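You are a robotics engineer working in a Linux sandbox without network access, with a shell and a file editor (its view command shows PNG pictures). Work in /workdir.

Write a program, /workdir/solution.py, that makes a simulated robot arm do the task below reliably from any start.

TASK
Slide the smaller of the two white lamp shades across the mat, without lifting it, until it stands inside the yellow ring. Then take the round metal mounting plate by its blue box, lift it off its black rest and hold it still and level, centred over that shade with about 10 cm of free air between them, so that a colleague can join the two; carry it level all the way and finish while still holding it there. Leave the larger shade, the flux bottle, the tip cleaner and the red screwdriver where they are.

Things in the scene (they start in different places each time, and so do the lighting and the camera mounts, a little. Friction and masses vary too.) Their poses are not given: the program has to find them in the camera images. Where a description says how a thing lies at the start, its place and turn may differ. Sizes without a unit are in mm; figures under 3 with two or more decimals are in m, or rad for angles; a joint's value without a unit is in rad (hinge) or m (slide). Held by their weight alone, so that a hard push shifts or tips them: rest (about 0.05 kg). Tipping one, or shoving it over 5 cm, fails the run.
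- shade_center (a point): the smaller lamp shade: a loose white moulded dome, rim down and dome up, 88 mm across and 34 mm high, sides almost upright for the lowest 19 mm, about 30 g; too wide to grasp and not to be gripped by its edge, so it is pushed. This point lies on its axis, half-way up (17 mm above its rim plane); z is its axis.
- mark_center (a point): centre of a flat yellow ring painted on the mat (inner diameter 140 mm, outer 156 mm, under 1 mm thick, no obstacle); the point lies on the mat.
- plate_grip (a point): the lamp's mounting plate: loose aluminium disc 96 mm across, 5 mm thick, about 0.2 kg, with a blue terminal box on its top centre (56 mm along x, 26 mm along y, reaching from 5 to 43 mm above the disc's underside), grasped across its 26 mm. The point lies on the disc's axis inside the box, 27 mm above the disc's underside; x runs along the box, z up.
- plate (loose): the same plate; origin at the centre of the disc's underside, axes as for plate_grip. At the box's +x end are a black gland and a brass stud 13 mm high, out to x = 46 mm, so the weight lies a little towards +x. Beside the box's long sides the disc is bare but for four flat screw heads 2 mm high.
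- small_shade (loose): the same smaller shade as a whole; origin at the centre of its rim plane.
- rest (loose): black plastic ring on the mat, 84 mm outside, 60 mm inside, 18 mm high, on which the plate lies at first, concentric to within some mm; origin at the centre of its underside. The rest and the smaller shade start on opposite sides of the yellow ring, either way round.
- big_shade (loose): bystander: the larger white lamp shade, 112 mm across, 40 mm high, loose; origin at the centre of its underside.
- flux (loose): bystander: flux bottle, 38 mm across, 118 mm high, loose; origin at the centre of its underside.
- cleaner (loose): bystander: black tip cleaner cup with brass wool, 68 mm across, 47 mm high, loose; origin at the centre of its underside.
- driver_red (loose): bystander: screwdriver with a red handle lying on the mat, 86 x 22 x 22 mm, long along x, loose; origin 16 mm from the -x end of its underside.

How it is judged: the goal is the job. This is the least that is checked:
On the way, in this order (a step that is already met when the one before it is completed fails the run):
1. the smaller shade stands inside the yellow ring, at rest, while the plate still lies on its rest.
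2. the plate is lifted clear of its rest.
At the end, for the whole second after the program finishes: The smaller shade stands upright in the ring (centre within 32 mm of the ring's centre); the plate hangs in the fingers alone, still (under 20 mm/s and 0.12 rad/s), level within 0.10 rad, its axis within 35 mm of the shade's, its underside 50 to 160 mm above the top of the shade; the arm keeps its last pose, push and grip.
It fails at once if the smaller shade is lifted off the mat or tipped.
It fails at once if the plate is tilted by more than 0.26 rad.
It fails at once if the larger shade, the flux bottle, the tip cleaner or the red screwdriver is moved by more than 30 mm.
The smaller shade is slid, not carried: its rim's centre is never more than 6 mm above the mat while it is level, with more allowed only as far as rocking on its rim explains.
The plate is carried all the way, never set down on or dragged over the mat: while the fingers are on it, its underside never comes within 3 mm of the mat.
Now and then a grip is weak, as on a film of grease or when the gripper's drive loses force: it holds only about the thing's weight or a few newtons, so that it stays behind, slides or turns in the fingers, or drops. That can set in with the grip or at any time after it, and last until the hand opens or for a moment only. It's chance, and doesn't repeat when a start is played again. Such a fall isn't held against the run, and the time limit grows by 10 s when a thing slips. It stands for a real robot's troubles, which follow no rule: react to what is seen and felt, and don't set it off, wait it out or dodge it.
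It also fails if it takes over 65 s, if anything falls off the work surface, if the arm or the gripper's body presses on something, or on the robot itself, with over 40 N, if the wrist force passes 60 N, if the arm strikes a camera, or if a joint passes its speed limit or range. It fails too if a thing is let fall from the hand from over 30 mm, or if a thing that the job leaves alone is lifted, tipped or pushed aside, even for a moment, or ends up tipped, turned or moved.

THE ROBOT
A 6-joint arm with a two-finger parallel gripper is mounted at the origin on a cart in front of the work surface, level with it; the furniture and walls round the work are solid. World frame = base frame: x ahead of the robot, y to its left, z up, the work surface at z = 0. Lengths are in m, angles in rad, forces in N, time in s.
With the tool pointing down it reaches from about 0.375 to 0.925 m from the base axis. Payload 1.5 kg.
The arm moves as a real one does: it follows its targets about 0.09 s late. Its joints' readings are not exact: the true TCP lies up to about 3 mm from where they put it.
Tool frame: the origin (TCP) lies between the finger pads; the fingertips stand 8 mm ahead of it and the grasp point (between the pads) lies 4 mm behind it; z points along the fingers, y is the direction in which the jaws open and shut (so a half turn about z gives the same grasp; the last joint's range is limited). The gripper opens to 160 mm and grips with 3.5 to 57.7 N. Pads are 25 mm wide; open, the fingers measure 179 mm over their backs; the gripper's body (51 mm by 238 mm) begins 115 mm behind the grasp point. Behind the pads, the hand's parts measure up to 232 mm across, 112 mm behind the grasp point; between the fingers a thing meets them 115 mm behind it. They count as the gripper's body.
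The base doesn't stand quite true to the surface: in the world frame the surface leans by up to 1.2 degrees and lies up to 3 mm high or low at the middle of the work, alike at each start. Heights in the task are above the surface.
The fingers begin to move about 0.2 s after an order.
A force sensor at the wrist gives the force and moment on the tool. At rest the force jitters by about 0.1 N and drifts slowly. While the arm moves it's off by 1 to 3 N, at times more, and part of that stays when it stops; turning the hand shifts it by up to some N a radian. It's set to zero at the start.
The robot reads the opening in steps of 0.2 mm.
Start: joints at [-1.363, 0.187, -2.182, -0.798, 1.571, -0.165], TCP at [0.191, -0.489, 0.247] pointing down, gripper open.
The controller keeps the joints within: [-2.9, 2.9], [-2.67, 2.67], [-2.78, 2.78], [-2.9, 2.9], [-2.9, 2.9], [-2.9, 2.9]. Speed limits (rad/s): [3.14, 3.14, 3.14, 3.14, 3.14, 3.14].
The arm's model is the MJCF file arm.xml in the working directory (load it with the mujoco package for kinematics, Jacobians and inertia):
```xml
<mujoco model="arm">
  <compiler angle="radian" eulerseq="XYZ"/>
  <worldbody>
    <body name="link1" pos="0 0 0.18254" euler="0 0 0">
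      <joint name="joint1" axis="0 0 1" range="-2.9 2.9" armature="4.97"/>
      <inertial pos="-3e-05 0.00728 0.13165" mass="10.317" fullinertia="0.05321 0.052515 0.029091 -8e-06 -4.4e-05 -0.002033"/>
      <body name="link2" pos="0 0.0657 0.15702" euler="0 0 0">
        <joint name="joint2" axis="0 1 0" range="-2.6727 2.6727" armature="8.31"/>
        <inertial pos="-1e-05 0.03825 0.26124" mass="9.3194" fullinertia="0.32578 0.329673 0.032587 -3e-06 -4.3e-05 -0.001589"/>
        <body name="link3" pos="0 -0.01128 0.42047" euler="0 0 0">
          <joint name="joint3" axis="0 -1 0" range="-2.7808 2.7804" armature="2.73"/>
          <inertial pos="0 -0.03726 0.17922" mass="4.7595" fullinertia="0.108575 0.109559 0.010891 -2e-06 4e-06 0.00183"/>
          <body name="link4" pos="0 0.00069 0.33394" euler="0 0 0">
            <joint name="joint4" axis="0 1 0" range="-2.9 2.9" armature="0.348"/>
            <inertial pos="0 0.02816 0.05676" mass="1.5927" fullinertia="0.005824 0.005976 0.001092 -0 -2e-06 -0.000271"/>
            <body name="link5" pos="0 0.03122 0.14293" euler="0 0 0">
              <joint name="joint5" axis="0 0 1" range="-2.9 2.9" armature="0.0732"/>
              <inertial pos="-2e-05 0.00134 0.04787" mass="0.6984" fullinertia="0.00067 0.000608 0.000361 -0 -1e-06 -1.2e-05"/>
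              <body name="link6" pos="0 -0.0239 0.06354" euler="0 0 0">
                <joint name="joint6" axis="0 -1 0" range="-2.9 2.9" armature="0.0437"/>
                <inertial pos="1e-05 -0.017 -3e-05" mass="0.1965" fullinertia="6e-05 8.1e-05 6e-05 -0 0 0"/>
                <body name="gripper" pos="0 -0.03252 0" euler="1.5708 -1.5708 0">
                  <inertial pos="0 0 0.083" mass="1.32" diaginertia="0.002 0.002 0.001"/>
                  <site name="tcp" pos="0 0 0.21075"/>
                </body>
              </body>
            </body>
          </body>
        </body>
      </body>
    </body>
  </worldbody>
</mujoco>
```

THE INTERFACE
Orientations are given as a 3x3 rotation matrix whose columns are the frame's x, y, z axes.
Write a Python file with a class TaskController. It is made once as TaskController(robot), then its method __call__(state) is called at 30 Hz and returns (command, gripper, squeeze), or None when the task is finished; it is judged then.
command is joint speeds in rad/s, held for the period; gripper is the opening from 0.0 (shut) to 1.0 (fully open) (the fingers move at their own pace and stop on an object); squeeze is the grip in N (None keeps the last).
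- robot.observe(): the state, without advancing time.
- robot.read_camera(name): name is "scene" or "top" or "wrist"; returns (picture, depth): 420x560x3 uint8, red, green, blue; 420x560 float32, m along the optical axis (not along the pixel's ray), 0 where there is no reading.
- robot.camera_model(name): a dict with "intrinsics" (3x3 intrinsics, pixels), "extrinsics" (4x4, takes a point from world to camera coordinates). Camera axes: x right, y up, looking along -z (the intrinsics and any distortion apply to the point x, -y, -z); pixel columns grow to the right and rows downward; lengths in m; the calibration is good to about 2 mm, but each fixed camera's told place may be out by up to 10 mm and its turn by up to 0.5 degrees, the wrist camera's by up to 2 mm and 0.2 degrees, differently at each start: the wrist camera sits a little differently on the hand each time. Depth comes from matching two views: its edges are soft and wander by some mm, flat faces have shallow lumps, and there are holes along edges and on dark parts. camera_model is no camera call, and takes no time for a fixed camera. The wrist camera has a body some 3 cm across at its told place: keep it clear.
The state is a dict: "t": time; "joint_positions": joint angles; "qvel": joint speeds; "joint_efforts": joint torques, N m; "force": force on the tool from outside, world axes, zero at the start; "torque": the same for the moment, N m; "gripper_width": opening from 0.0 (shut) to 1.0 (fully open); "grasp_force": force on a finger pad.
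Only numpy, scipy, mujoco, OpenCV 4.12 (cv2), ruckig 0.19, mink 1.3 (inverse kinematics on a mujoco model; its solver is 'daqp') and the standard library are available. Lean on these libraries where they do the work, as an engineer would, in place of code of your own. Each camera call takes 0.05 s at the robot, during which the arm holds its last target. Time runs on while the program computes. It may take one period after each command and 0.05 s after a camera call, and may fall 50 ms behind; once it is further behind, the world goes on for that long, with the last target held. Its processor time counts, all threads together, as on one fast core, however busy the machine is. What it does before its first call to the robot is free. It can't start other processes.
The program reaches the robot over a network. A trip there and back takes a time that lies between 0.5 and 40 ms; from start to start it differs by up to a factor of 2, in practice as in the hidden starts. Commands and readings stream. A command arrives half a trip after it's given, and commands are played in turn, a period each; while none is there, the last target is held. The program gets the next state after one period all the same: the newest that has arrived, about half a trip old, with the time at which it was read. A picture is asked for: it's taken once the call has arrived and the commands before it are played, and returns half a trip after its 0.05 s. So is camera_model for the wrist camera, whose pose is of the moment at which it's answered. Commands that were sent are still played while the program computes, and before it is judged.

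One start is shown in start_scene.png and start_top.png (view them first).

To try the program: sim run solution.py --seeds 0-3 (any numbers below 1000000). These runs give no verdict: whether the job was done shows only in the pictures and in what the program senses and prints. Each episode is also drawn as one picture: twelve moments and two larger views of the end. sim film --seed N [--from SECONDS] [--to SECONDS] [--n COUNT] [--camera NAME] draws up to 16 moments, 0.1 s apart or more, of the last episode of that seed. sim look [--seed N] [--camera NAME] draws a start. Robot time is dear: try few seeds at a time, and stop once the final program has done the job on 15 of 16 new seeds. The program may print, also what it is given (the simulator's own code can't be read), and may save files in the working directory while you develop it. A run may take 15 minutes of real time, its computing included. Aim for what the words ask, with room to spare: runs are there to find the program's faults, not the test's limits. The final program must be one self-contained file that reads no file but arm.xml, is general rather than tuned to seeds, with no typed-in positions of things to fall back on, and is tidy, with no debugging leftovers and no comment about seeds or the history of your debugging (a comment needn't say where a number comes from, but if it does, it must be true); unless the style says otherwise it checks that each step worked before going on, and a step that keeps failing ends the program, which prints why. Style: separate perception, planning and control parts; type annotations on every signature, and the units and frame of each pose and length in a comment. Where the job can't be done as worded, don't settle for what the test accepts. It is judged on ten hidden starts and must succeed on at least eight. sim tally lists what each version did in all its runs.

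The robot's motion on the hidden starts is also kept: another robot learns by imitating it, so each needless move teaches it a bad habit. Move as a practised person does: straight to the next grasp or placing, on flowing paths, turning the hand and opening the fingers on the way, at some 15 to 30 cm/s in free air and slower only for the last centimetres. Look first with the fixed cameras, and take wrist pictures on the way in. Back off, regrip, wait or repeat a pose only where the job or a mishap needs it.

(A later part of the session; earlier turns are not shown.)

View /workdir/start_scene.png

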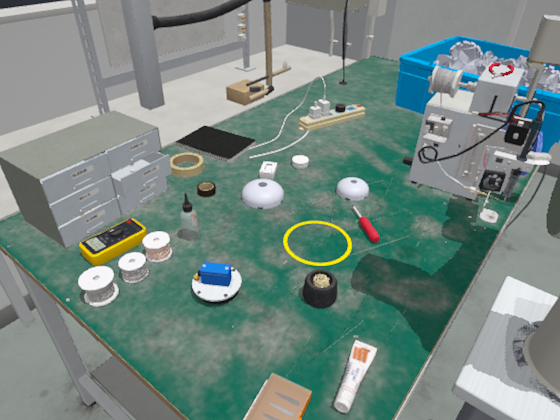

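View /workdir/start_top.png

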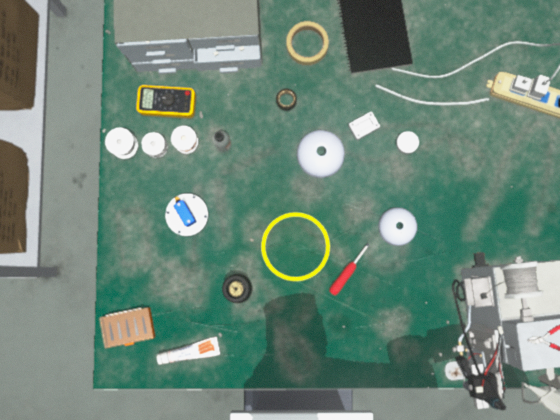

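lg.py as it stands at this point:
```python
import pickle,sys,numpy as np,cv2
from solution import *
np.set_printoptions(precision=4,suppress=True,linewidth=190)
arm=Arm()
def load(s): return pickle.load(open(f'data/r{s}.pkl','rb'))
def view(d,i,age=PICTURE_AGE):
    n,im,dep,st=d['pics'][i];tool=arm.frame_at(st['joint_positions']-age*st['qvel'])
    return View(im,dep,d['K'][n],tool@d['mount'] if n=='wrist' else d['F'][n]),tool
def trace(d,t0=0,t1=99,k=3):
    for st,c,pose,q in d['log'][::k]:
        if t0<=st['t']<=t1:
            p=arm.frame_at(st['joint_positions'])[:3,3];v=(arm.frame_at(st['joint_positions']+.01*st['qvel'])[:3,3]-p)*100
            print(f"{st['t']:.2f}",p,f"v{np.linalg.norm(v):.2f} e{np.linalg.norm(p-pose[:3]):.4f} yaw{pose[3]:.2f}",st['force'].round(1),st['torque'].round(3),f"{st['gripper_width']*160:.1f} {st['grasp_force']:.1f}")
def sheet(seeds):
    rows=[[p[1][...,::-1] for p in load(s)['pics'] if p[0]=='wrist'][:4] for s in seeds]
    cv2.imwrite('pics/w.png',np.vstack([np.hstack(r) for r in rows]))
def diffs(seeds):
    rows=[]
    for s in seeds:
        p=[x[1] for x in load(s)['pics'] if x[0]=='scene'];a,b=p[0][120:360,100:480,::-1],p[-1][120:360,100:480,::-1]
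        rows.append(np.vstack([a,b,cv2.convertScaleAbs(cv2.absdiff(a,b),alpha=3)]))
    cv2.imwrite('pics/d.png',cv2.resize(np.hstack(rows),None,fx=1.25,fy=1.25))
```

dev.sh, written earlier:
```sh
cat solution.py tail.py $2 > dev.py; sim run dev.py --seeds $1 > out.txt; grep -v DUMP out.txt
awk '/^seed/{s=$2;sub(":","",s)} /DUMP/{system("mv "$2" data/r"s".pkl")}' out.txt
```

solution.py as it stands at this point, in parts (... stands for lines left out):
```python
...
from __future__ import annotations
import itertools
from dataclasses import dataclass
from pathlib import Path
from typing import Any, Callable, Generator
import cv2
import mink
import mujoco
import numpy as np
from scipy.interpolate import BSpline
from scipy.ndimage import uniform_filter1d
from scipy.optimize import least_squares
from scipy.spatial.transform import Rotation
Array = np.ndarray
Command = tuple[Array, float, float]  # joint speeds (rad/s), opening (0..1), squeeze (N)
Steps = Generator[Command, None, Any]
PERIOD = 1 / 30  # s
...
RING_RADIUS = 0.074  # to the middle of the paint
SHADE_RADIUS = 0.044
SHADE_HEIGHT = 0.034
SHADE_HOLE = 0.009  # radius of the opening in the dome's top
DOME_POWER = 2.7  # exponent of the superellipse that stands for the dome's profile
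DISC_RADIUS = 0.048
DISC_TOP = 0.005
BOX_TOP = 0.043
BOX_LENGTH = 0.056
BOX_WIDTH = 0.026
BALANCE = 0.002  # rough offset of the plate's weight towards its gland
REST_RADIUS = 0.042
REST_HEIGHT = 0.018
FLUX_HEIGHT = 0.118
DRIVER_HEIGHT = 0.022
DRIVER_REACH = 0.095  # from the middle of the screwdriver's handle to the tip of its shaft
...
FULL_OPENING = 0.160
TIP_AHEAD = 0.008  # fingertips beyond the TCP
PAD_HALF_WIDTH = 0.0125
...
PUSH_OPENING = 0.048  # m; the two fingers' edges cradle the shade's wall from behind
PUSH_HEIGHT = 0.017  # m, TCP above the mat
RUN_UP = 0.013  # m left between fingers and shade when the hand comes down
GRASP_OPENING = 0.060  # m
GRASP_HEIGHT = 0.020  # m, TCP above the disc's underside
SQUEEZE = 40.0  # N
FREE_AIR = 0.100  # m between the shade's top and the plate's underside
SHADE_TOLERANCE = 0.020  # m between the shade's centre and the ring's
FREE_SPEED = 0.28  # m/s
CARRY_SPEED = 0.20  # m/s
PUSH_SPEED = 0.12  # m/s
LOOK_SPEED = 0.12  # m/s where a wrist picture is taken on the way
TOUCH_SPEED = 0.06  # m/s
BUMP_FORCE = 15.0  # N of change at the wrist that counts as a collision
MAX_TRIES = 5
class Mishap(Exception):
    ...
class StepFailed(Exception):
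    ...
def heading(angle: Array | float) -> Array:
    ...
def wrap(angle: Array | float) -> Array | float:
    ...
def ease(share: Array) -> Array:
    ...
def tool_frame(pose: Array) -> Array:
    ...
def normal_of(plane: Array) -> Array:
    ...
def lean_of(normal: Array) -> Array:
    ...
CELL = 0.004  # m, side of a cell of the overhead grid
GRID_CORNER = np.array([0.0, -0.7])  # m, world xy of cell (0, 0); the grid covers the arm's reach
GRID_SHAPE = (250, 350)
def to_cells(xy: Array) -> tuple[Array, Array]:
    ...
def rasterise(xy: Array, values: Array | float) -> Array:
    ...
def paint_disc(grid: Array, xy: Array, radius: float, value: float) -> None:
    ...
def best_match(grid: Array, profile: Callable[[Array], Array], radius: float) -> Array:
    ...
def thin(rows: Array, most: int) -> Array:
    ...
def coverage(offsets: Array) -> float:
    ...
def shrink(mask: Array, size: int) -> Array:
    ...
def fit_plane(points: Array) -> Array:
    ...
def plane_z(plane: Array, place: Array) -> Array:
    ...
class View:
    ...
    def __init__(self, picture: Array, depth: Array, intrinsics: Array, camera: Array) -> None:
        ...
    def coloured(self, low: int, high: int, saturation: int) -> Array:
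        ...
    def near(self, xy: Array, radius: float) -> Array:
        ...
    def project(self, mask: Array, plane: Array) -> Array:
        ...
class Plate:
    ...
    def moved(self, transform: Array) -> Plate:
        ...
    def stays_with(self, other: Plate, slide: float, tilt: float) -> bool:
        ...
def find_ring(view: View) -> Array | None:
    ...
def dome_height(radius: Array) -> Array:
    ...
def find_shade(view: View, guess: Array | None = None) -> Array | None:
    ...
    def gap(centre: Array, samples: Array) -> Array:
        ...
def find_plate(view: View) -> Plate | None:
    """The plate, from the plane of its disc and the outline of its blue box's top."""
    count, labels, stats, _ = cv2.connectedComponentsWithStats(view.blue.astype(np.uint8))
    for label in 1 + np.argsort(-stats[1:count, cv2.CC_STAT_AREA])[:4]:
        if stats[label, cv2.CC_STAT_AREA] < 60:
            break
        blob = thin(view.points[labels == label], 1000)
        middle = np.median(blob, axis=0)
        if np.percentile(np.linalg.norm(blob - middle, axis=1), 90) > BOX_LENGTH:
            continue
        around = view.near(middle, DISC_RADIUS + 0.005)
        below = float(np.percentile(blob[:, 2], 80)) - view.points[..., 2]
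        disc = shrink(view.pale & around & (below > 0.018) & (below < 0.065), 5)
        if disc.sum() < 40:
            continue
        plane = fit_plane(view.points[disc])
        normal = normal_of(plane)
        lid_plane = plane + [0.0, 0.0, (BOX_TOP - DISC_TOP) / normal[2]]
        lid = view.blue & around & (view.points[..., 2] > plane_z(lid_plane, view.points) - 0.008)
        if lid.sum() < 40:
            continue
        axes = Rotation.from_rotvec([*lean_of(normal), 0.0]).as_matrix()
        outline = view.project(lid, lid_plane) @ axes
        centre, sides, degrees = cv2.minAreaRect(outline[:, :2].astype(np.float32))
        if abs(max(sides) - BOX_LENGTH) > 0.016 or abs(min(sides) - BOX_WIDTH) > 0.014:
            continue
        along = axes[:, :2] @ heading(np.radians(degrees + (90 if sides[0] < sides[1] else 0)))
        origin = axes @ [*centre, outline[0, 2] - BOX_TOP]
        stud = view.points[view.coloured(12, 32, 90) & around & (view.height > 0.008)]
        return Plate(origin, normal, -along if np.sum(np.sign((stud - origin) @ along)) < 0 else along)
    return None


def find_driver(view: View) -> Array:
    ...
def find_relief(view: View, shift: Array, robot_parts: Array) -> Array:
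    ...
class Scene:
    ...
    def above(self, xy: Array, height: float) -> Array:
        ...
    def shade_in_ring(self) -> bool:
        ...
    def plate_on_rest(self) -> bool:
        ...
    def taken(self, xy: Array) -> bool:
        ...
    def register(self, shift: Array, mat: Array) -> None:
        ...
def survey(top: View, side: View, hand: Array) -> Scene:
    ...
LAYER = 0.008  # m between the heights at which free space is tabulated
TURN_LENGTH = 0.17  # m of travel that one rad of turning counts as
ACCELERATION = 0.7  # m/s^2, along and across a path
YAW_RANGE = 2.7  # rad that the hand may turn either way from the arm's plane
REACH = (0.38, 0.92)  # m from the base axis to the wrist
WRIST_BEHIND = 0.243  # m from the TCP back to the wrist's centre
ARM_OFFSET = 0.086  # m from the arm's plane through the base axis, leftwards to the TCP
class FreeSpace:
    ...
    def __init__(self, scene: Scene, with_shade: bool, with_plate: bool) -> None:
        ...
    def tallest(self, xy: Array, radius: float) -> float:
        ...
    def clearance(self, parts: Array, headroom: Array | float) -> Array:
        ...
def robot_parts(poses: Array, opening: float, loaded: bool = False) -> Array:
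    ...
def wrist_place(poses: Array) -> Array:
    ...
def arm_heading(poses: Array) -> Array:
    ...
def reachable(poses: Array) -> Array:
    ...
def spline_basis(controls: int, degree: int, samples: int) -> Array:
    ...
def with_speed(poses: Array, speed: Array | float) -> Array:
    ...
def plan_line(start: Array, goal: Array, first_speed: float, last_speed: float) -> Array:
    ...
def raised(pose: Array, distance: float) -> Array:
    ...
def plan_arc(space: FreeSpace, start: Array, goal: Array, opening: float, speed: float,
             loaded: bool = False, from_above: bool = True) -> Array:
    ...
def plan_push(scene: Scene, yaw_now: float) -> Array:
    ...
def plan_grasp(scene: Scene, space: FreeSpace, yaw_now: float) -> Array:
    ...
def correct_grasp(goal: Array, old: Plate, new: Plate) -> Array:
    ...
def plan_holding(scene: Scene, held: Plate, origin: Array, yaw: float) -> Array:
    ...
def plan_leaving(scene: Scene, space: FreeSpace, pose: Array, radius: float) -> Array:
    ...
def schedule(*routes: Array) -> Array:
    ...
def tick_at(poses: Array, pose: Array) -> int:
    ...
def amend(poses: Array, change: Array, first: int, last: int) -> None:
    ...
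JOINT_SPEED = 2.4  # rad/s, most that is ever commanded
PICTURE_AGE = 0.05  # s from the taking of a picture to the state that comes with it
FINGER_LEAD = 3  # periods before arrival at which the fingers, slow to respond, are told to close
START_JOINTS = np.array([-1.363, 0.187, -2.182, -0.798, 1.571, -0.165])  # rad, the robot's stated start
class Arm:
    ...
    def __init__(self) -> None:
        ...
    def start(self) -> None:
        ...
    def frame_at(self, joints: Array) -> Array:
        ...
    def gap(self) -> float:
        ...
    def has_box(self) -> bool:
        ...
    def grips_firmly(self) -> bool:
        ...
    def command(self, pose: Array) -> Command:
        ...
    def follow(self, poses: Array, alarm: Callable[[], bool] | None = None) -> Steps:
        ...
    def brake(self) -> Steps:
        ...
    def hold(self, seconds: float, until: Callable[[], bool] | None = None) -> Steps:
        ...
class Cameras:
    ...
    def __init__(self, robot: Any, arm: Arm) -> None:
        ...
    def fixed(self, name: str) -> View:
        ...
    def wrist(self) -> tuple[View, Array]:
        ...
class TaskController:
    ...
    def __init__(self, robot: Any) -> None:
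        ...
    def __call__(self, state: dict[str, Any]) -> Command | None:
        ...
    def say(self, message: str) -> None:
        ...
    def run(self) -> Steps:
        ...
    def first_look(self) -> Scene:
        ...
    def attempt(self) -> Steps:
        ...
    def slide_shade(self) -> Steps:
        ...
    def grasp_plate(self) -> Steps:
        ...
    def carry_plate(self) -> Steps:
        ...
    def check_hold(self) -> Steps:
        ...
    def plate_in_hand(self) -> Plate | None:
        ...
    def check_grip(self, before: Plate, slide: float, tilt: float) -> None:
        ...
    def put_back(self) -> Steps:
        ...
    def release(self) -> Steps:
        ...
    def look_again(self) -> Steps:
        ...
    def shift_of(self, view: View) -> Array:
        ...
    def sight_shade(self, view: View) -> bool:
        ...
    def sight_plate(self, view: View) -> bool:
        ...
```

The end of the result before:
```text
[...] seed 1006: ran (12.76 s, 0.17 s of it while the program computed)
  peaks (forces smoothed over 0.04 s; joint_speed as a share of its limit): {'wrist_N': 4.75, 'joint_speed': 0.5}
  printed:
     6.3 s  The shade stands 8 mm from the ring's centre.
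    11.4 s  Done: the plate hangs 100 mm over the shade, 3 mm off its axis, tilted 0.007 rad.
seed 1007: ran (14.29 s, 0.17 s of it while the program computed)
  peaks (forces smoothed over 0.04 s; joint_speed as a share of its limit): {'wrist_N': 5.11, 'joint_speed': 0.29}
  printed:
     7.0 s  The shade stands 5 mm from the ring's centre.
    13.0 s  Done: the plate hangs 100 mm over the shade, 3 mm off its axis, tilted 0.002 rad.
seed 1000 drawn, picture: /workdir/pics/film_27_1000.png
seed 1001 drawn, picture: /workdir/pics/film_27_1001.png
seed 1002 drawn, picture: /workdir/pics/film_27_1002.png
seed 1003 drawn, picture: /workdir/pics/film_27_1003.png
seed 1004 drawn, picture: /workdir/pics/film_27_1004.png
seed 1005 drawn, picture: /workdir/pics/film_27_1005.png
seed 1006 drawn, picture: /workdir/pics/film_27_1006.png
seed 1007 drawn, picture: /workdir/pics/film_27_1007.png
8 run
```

```bash
cd /workdir; bash dev.sh 1003-1005 | grep ' s  '; python -c "
from lg import *
sheet([1003,1004,1005])
for s in (1003,1004,1005,4):
  d=load(s);arm.state=d['log'][0][0];arm.start();sc=survey(view(d,0)[0],view(d,1)[0],arm.pose);pu=plan_push(sc,arm.pose[3])
  print(s,'planned end',[pu[-1,:2]+k*.0494*heading(pu[-1,3])-sc.ring for k in(1,-1)],pu[20::7,3],'plate',sc.rest-sc.ring)
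  for i,p in enumerate(d['pics'][:10]):
    v,tool=view(d,i);sh=find_shade(v,sc.ring if i>2 else None);r=find_ring(v);print('  ',p[0],round(p[3]['t'],1),sh,r,sh-r if sh is not None and r is not None else '', (tool[:3,:3].T@np.r_[sh-tool[:2,3],0]) if i==3 else '')
"
```

View /workdir/pics/w.png

```text
     8.6 s  The shade stands 12 mm from the ring's centre.
    14.2 s  Done: the plate hangs 100 mm over the shade, 15 mm off its axis, tilted 0.016 rad.
     6.8 s  The shade stands 11 mm from the ring's centre.
    13.1 s  Done: the plate hangs 100 mm over the shade, 4 mm off its axis, tilted 0.003 rad.
     8.1 s  The shade stands 10 mm from the ring's centre.
    13.0 s  Done: the plate hangs 100 mm over the shade, 5 mm off its axis, tilted 0.002 rad.
1003 planned end [array([-0., -0.]), array([0.0358, 0.0921])] [-1.9413 -1.9413 -1.9413 -1.9413 -1.9413 -1.9413] plate [ 0.059  -0.2179]
   top 0.1 [0.6301 0.306 ] [0.5188 0.0195] [0.1113 0.2866] 
   scene 0.2 [0.621  0.3027] [0.5082 0.0103] [0.1129 0.2924] 
   wrist 5.0 [0.6288 0.3044] None  
   wrist 8.6 [0.5205 0.0237] [0.5152 0.0131] [0.0053 0.0107] [ 0.043  -0.0003  0.0003]
   wrist 10.6 [0.5233 0.0184] [0.5182 0.0092] [0.005  0.0092] 
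   wrist 11.5 None [0.5162 0.0098]  
   wrist 12.0 None [0.5159 0.0098]  
   wrist 13.9 None [0.5165 0.013 ]  
   scene 14.0 [0.5114 0.0218] [0.5083 0.0104] [0.0031 0.0115] 
   wrist 14.2 None [0.5168 0.0128]  
1004 planned end [array([ 0.0621, -0.073 ]), array([0.004 , 0.0069])] [-2.2307 -2.1473 -1.9501 -1.6123 -1.2254 -0.942 ] plate [0.0736 0.2951]
   top 0.1 [ 0.4623 -0.1545] [ 0.4965 -0.0097] [-0.0343 -0.1448] 
   scene 0.1 [ 0.4756 -0.1374] [0.507 0.007] [-0.0314 -0.1445] 
   wrist 3.3 [ 0.4697 -0.1442] None  
   wrist 6.8 [0.5095 0.005 ] [0.4988 0.0013] [0.0107 0.0037] [-0.0469  0.0004  0.0005]
   wrist 9.1 None None  
   wrist 10.0 None None  
   wrist 10.6 None None  
   wrist 12.7 None [ 0.5001 -0.0016]  
   scene 12.8 [0.5164 0.0129] [0.5071 0.0067] [0.0092 0.0062] 
   wrist 13.1 None [ 0.5002 -0.0012]  
1005 planned end [array([-0.,  0.]), array([ 0.0192, -0.0969])] [0.8969 1.2592 1.5847 1.7791 1.8365 1.7666] plate [0.0099 0.1372]
   top 0.1 [ 0.4944 -0.2238] [0.4978 0.0622] [-0.0034 -0.2861] 
   scene 0.2 None [0.5095 0.0638]  
   wrist 4.0 [ 0.5056 -0.215 ] None  
   wrist 8.1 [0.5107 0.065 ] [0.508  0.0747] [ 0.0027 -0.0096] [ 0.0441  0.0005 -0.    ]
   wrist 9.8 None [0.5096 0.0768]  
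   wrist 10.7 None [0.509  0.0725]  
   wrist 11.2 None [0.509  0.0719]  
   wrist 12.7 None [0.5087 0.0728]  
   scene 12.8 [0.5119 0.0593] [0.5095 0.064 ] [ 0.0024 -0.0047] 
   wrist 13.0 None [0.5087 0.0733]  
4 planned end [array([ 0., -0.]), array([-0.0078,  0.0985])] [-1.4915 -1.4915 -1.4915 -1.4915 -1.4915 -1.4915] plate [ 0.0042 -0.282 ]
   top 0.1 [0.5565 0.1782] [0.5676 0.0395] [-0.011   0.1388] 
   scene 0.1 [0.5584 0.1789] [0.5742 0.0365] [-0.0157  0.1424] 
   wrist 4.5 [0.5628 0.1778] [0.5765 0.036 ] [-0.0137  0.1418] 
   wrist 6.7 [0.5729 0.0437] [0.5755 0.0345] [-0.0026  0.0092] [ 0.0445  0.0009 -0.    ]
   wrist 8.8 None None  
   wrist 9.7 None None  
   wrist 10.2 None None  
   wrist 12.1 None [0.575  0.0355]  
   top 12.2 [0.5642 0.0472] [0.5677 0.0394] [-0.0035  0.0078] 
   wrist 13.1 None [0.5747 0.0351]
```

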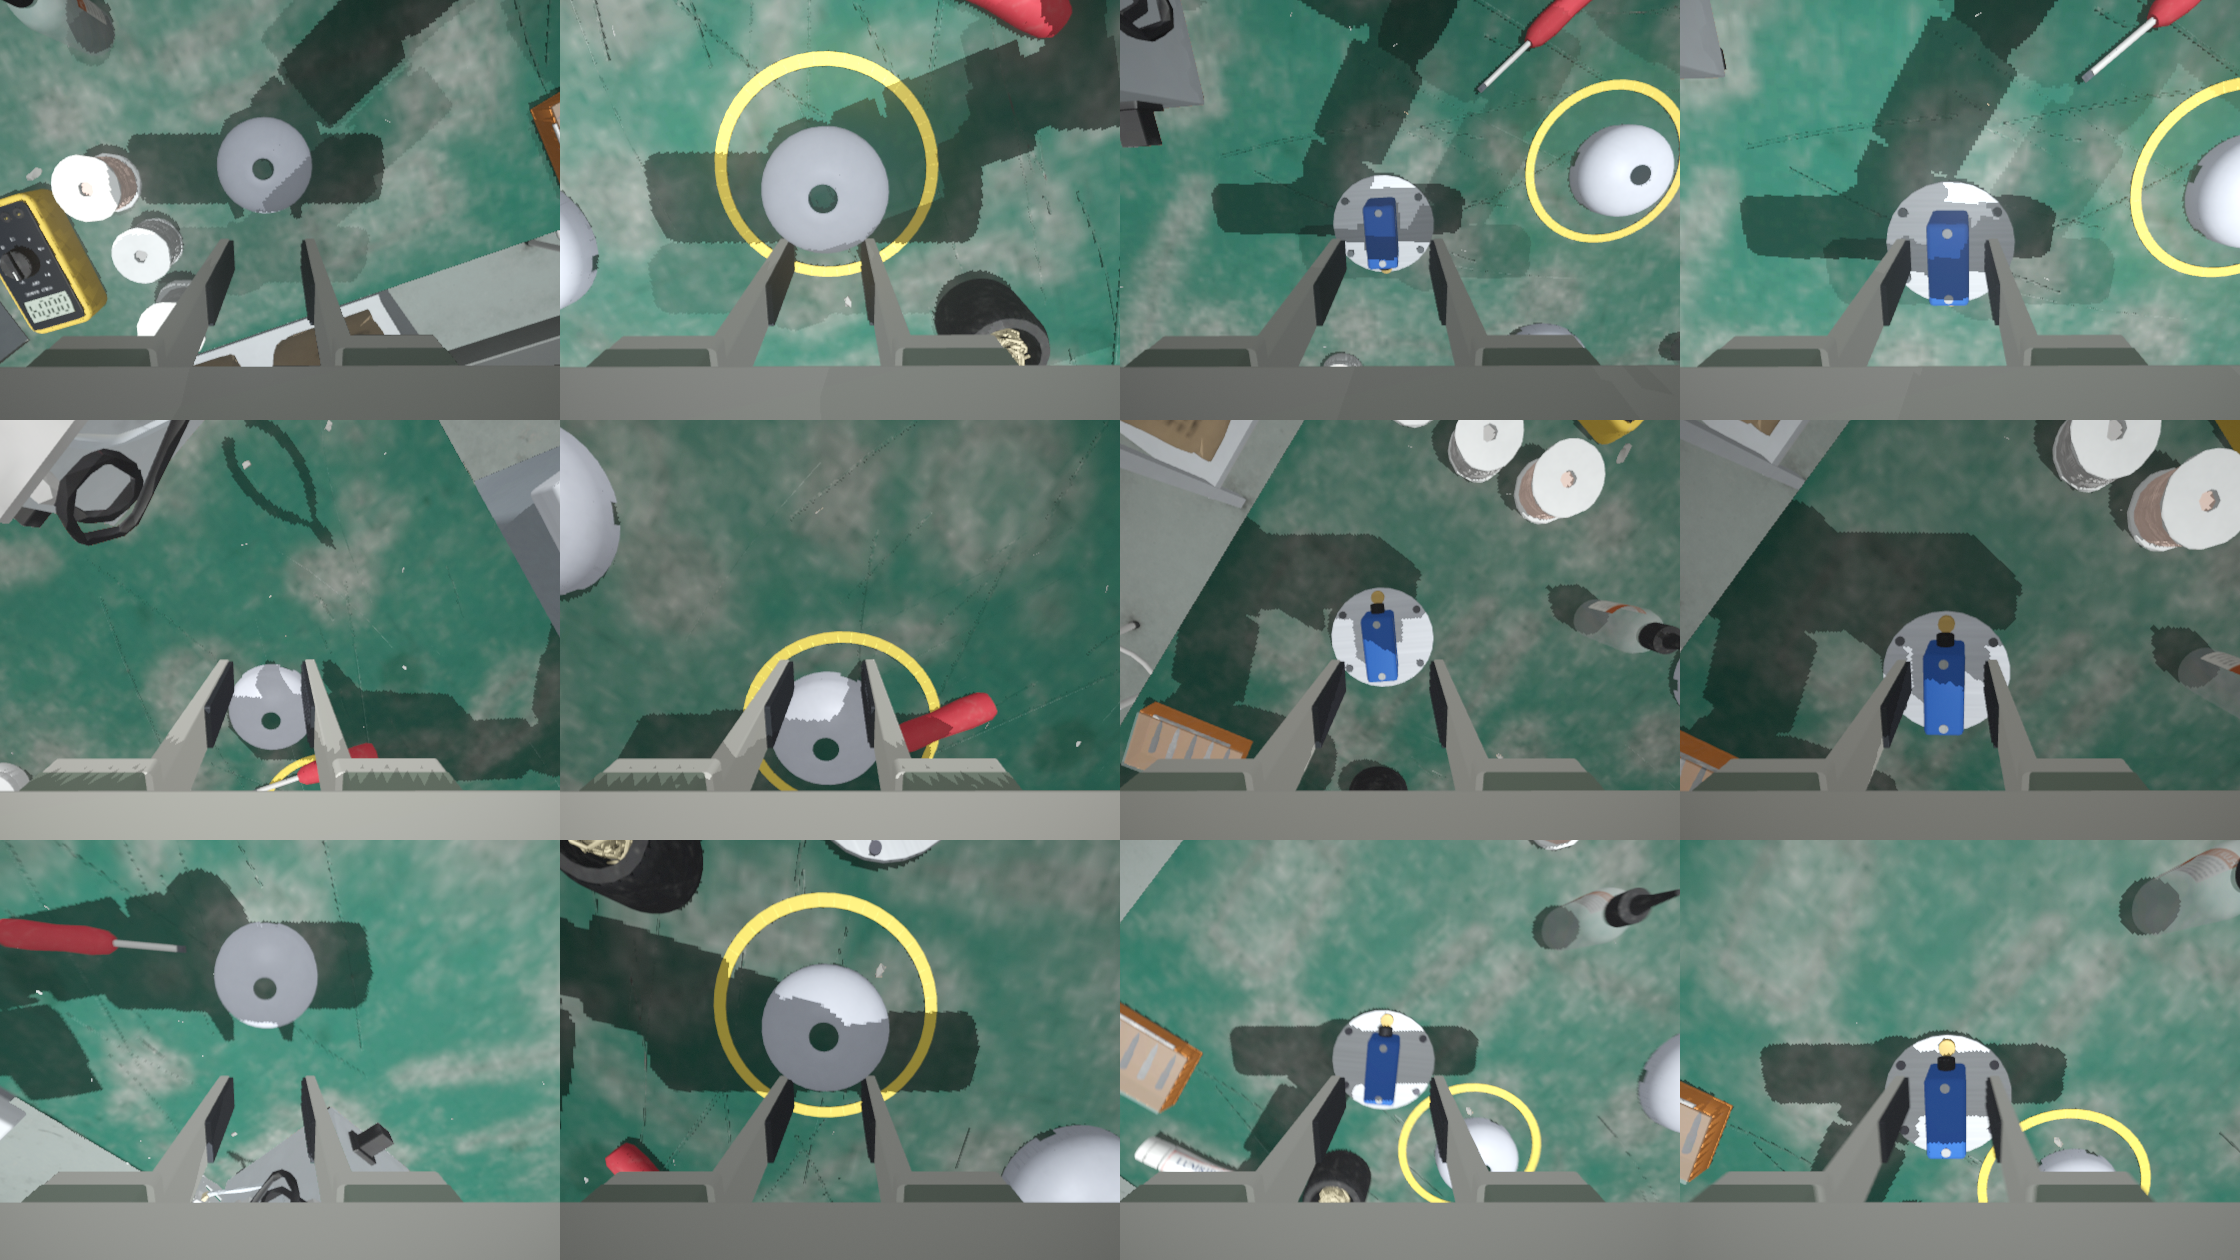

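```bash
cd /workdir; sed 's/^        if abs(max(sides) - BOX_LENGTH)/        print(np.round(sides,4),end="")\n&/' solution.py > dbg.py; python -c "
from lg import *
import dbg
for s in (1003,1004,1005):
  d=load(s)
  for i,p in enumerate(d['pics'][:10]):
    v,tool=view(d,i);pl=dbg.find_plate(v);print('  ',p[0],round(p[3]['t'],1),pl and (pl.origin,pl.normal,pl.moved(np.linalg.inv(tool)).origin),tool[:3,3])
  print(d['log'][-1][2])
  for i in (1,-1):
    v=view(d,i)[0];m=(v.coloured(0,5,150)|v.coloured(170,180,150))&v.valid&(v.height<.04);print(np.argwhere(m).mean(0),m.sum())
trace(load(1003),13.3,15,1)
diffs([1003,1004,1005])"
```

View /workdir/pics/d.png

```text
[0.0559 0.0243]   top 0.1 (array([ 0.5777, -0.1985,  0.0183]), array([-0.0029,  0.0615,  0.9981]), array([-0.1209, -0.4643,  0.2261])) [ 0.19   -0.4832  0.2416]
[0.0511 0.0327]   scene 0.2 (array([ 0.5642, -0.1915,  0.0165]), array([-0.0203,  0.0105,  0.9997]), array([-0.1324, -0.4544,  0.228 ])) [ 0.1899 -0.4833  0.2417]
   wrist 5.0 None [0.6454 0.3568 0.087 ]
   wrist 8.6 None [0.5358 0.0639 0.0175]
[0.0559 0.0248]   wrist 10.6 (array([ 0.575 , -0.2052,  0.0181]), array([ 0.0206, -0.    ,  0.9998]), array([ 0.0011, -0.0059,  0.0817])) [ 0.577  -0.199   0.0998]
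[0.0558 0.0247]   wrist 11.5 (array([ 0.5729, -0.2027,  0.0186]), array([0.0212, 0.0005, 0.9998]), array([0.0045, 0.0031, 0.02  ])) [ 0.5779 -0.2054  0.0385]
[0.0557 0.0252]   wrist 12.0 (array([ 0.5727, -0.2049,  0.0297]), array([ 0.0217, -0.001 ,  0.9998]), array([0.0045, 0.001 , 0.0199])) [ 0.5777 -0.2055  0.0496]
[0.0565 0.0252]   wrist 13.9 (array([0.519 , 0.0094, 0.1353]), array([ 0.0208, -0.014 ,  0.9997]), array([0.0042, 0.001 , 0.0199])) [0.5236 0.0086 0.1551]
[0.0535 0.0417]   scene 14.0 None [0.5234 0.0089 0.155 ]
[0.0558 0.025 ]   wrist 14.2 (array([0.5184, 0.0101, 0.1352]), array([ 0.0218, -0.0157,  0.9996]), array([0.0046, 0.0011, 0.0199])) [0.5234 0.0092 0.155 ]
[ 0.5253  0.0241  0.1549 -3.0638 -0.0001  0.0208]
[249.8062 370.4845] 258
[249.7802 368.022 ] 182
[0.0549 0.0242]   top 0.1 (array([0.5701, 0.2854, 0.0166]), array([-0.0099,  0.0327,  0.9994]), array([-0.5744, -0.6334,  0.2345])) [ 0.1899 -0.4833  0.2417]
[0.0549 0.0329]   scene 0.1 (array([0.5734, 0.3108, 0.0191]), array([0.0371, 0.0234, 0.999 ]), array([-0.5969, -0.6458,  0.2324])) [ 0.1899 -0.4834  0.2417]
   wrist 3.3 None [ 0.4313 -0.1972  0.0902]
   wrist 6.8 None [ 0.5373 -0.0328  0.0194]
[0.0551 0.0254]   wrist 9.1 (array([0.5751, 0.3002, 0.0203]), array([0.0215, 0.002 , 0.9998]), array([ 0.0075, -0.0067,  0.081 ])) [0.5744 0.2901 0.1013]
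[0.0564 0.025 ]   wrist 10.0 (array([0.575 , 0.2992, 0.0195]), array([0.0221, 0.0035, 0.9997]), array([-0.0032,  0.0002,  0.0212])) [0.5777 0.3016 0.0407]
[0.0563 0.0253]   wrist 10.6 (array([0.5759, 0.2991, 0.0306]), array([0.0236, 0.0048, 0.9997]), array([-0.0026,  0.001 ,  0.0211])) [0.5775 0.3016 0.0517]
[0.0557 0.0253]   wrist 12.7 (array([0.511 , 0.0053, 0.1382]), array([ 0.0222, -0.0006,  0.9998]), array([-0.0028,  0.001 ,  0.021 ])) [0.5129 0.0079 0.1592]
[0.049  0.0508][0.0477 0.0444]   scene 12.8 None [0.5129 0.0073 0.1593]
[0.0563 0.0253]   wrist 13.1 (array([0.5112, 0.0051, 0.1376]), array([ 0.0217, -0.0018,  0.9998]), array([-0.0024,  0.001 ,  0.0211])) [0.5127 0.0075 0.1586]
[0.5123 0.0072 0.1582 0.7542 0.0035 0.0228]
[230.426  336.2563] 277
[231.9892 336.9606] 279
[0.0554 0.0203]   top 0.1 (array([0.5077, 0.1995, 0.019 ]), array([0.0043, 0.008 , 1.    ]), array([-0.5169, -0.5441,  0.2312])) [ 0.1899 -0.4833  0.2416]
[0.0518 0.0332]   scene 0.2 (array([0.5134, 0.2112, 0.0222]), array([0.0078, 0.0188, 0.9998]), array([-0.526 , -0.5537,  0.2281])) [ 0.19   -0.4834  0.2417]
   wrist 4.0 None [ 0.4731 -0.2592  0.096 ]
   wrist 8.1 None [0.519  0.0217 0.0199]
[0.0545 0.0246]   wrist 9.8 (array([0.5204, 0.2185, 0.02  ]), array([ 0.0191, -0.0023,  0.9998]), array([ 0.0059, -0.0058,  0.0787])) [0.5214 0.2103 0.0986]
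[0.0567 0.0247]   wrist 10.7 (array([0.519 , 0.2151, 0.0199]), array([ 0.0223, -0.0027,  0.9997]), array([-0.0057,  0.0011,  0.0205])) [0.523  0.2196 0.0404]
[0.0561 0.0256]   wrist 11.2 (array([0.5191, 0.2154, 0.031 ]), array([ 0.0231, -0.0012,  0.9997]), array([-0.0053,  0.0011,  0.0205])) [0.5229 0.2197 0.0514]
[0.0564 0.0258]   wrist 12.7 (array([0.5116, 0.0653, 0.1365]), array([ 0.0248, -0.0041,  0.9997]), array([-0.005 ,  0.0013,  0.0204])) [0.515  0.0694 0.1569]
[0.0477 0.0383]   scene 12.8 (array([0.5019, 0.0672, 0.1385]), array([0.0211, 0.0012, 0.9998]), array([-0.0115, -0.0071,  0.019 ])) [0.5155 0.0691 0.1572]
[0.0572 0.0258]   wrist 13.0 (array([0.5118, 0.0648, 0.1364]), array([ 0.0219, -0.0048,  0.9997]), array([-0.0053,  0.0013,  0.0205])) [0.5154 0.0691 0.1569]
[0.5155 0.0686 0.1567 0.704  0.0047 0.0194]
[233.7991 383.9444] 234
[233.7186 384.8745] 231
13.30 [ 0.5427 -0.0515  0.152 ] v0.20 e0.0275 yaw-3.06 [ 0.1  0.  -2. ] [ 0.019 -0.017  0.001] 25.9 39.9
13.33 [ 0.5413 -0.045   0.1527] v0.20 e0.0275 yaw-3.06 [-0.1  0.6 -2.2] [ 0.021 -0.029 -0.011] 25.9 39.9
13.37 [ 0.5398 -0.0385  0.1531] v0.20 e0.0275 yaw-3.06 [-1.2  0.1 -2.3] [ 0.014 -0.029 -0.001] 25.9 39.9
13.40 [ 0.5383 -0.0321  0.1536] v0.20 e0.0272 yaw-3.06 [-0.5 -0.4 -2.6] [ 0.013 -0.023  0.005] 25.9 39.9
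13.43 [ 0.5368 -0.0256  0.154 ] v0.20 e0.0265 yaw-3.06 [-0.5 -0.8 -2. ] [ 0.018 -0.026  0.   ] 25.9 39.9
13.47 [ 0.5353 -0.0191  0.1543] v0.20 e0.0254 yaw-3.06 [-0.9 -0.8 -2.9] [ 0.038 -0.027 -0.003] 25.9 39.9
13.50 [ 0.5338 -0.0126  0.1546] v0.19 e0.0235 yaw-3.06 [-0.5  1.6 -2.7] [ 0.213 -0.062 -0.005] 25.9 39.9
13.53 [ 0.5322 -0.0074  0.1549] v0.14 e0.0218 yaw-3.06 [-0.1  3.  -3.4] [ 0.324 -0.044  0.001] 25.9 39.9
13.57 [ 0.5304 -0.004   0.155 ] v0.10 e0.0212 yaw-3.06 [-0.9  1.6 -2.5] [ 0.143 -0.006  0.009] 25.9 39.9
13.60 [ 0.5287 -0.0014  0.1551] v0.09 e0.0207 yaw-3.06 [-0.6  0.6 -2.5] [ 0.011  0.012 -0.006] 25.9 39.9
13.63 [0.5272 0.0013 0.155 ] v0.09 e0.0198 yaw-3.06 [-0.7  0.1 -2.4] [ 0.051  0.016 -0.004] 25.9 39.9
13.67 [0.526  0.0036 0.155 ] v0.07 e0.0187 yaw-3.06 [-0.2  0.5 -2.5] [0.103 0.028 0.008] 25.9 39.9
13.70 [0.5251 0.0053 0.155 ] v0.05 e0.0179 yaw-3.06 [-0.4  0.7 -2.1] [0.091 0.021 0.012] 25.9 39.9
13.73 [0.5245 0.0064 0.1551] v0.03 e0.0175 yaw-3.06 [-0.3  0.7 -2.3] [0.034 0.017 0.003] 25.9 39.9
13.77 [0.524  0.0073 0.155 ] v0.03 e0.0169 yaw-3.06 [-0.1  0.5 -2.7] [ 0.011 -0.014  0.009] 25.9 39.9
13.80 [0.5238 0.008  0.1551] v0.02 e0.0162 yaw-3.06 [-0.3  0.2 -2.4] [ 0.03  -0.018  0.005] 25.9 39.9
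13.99 [0.5235 0.0089 0.1551] v0.00 e0.0153 yaw-3.06 [-0.4 -0.  -2.4] [-0.021 -0.016 -0.002] 25.9 39.9
14.03 [0.5235 0.0089 0.1551] v0.00 e0.0153 yaw-3.06 [-0.4  0.2 -2. ] [-0.015 -0.027  0.001] 25.9 39.9
14.06 [0.5235 0.0089 0.1551] v0.00 e0.0153 yaw-3.06 [-0.3  0.2 -2. ] [ 0.005 -0.026  0.001] 25.9 39.9
14.09 [0.5235 0.0089 0.1551] v0.00 e0.0152 yaw-3.06 [-0.3  0.3 -2.1] [-0.005 -0.019 -0.006] 25.9 39.9
14.12 [0.5235 0.009  0.1551] v0.00 e0.0152 yaw-3.06 [-0.1  0.2 -2.2] [-0.02  -0.025 -0.002] 25.9 39.9
14.16 [0.5235 0.0091 0.1551] v0.00 e0.0151 yaw-3.06 [-0.1  0.2 -2.2] [ 0.001 -0.034 -0.011] 25.9 39.9
```

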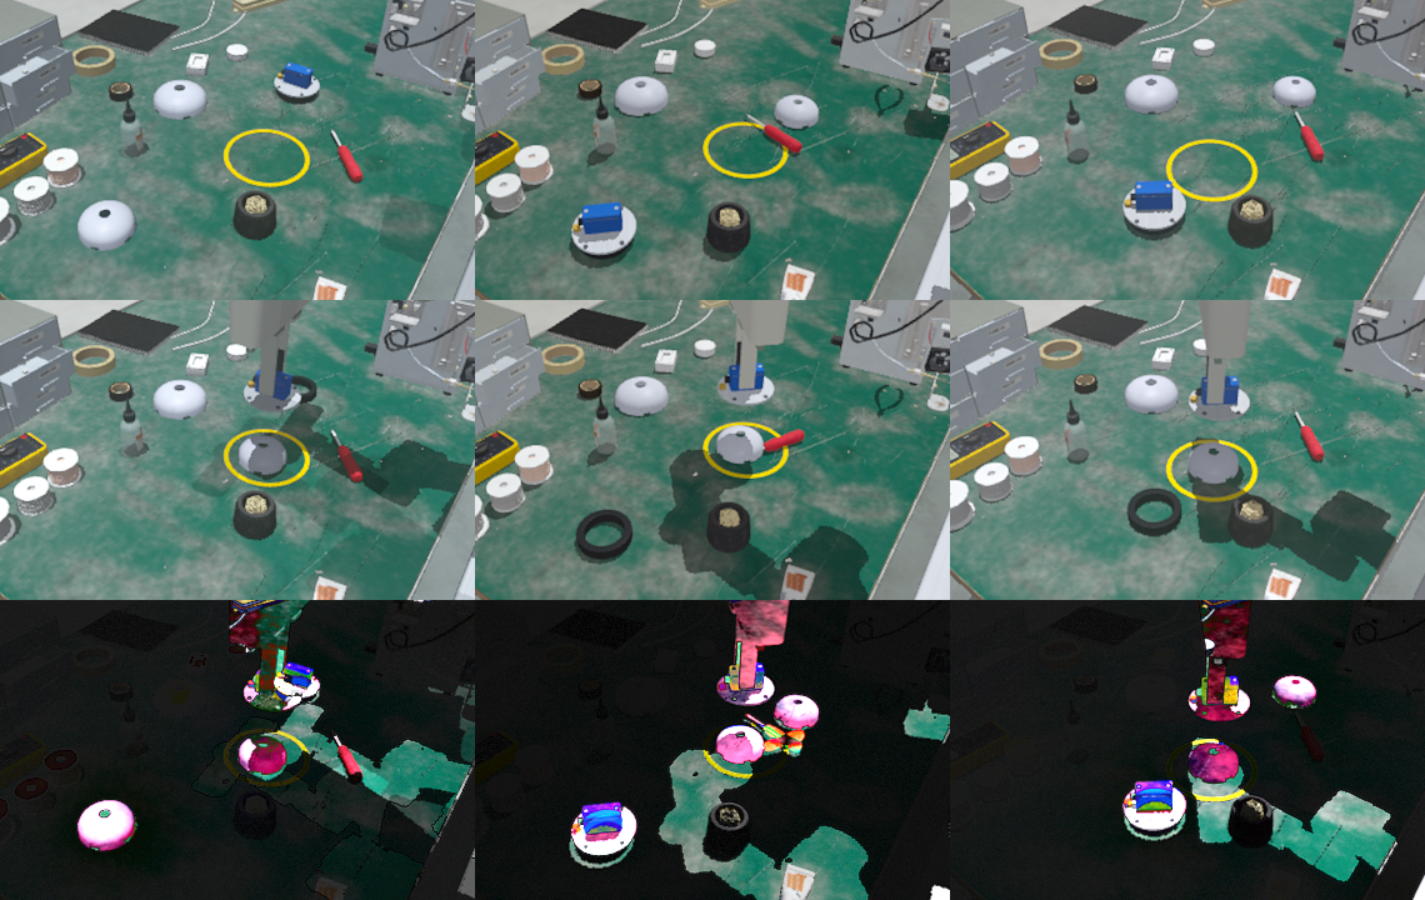

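```bash
cd /workdir; for s in $(seq 56 260) 1004; do echo $s $(sim look --seed $s --camera top) >> looks.txt; done
cat > hard.py <<'E'
import cv2,numpy as np
R=[]
y,x=np.mgrid[-40:41,-40:41];r=np.hypot(x,y)
for l in open('looks.txt'):
    w=l.split();im=cv2.imread(w[-1])
    if im is None: print(l);continue
    H,S,V=cv2.split(cv2.cvtColor(im,cv2.COLOR_BGR2HSV));roi=np.zeros(H.shape,bool);roi[150:335,105:450]=1
    pk=lambda m,k:np.array(np.unravel_index((cv2.filter2D(m.astype('f4'),-1,k.astype('f4'))*roi).argmax(),m.shape))
    ring=pk((H>20)&(H<38)&(S>110),abs(r-33)<2);blue=(H>100)&(H<122)&(S>120)
    sh=pk(((S<50)&(V>165))-3.*blue,(r<19)-2.*((r>21)&(r<24)));pl=pk(blue,r<12);cl=pk((V<55)&(S<110),(r>8)&(r<15))
    red=np.argwhere(((H<6)|(H>170))&(S>150)&roi);T=np.linspace(sh,ring,30)
    c1=np.linalg.norm(T[:,None]-red,axis=2).min()*2.27-44 if len(red) else 99;c2=np.linalg.norm(T-cl,axis=1).min()*2.25-78;c3=np.linalg.norm(T-pl,axis=1).min()*2.22-92
    R.append((min(c1,c2,c3),w[0],round(c1),round(c2),round(c3),im))
R.sort(key=lambda a:a[0]);print(len(R),[a[1:5] for a in R[:30]])
o=[]
for a in R[:20]:
    i=a[5][110:340,110:480].copy();cv2.putText(i,a[1],(310,20),0,.6,(0,0,255),2);o.append(i)
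cv2.imwrite('pics/lay.png',np.vstack([np.hstack(o[k:k+5]) for k in range(0,20,5)]))
E
python hard.py
```

View /workdir/pics/lay.png

```text
254 [('180', 74, -67, 207), ('79', 120, 6, -50), ('1004', -43, 130, 210), ('202', 72, -35, 209), ('221', -34, 136, 237), ('207', 85, 141, -25), ('195', 51, -20, 121), ('86', 83, 134, -18), ('59', -17, 111, -3), ('142', -16, 110, 258), ('137', -12, 105, 226), ('235', 94, 128, -12), ('247', -10, 182, 113), ('184', 127, 84, -9), ('12', 80, -8, 208), ('148', 168, -5, 42), ('236', -4, 148, 206), ('177', 58, -4, 170), ('101', 169, 1, 181), ('244', 100, 5, 86), ('170', 9, 5, 109), ('80', 110, 103, 5), ('62', 7, 65, 196), ('64', 97, 144, 9), ('25', 79, 66, 9), ('187', 10, 85, 171), ('9', 10, 152, 89), ('220', 134, 10, 39), ('22', 11, 162, 230), ('246', 91, 45, 11)]
```

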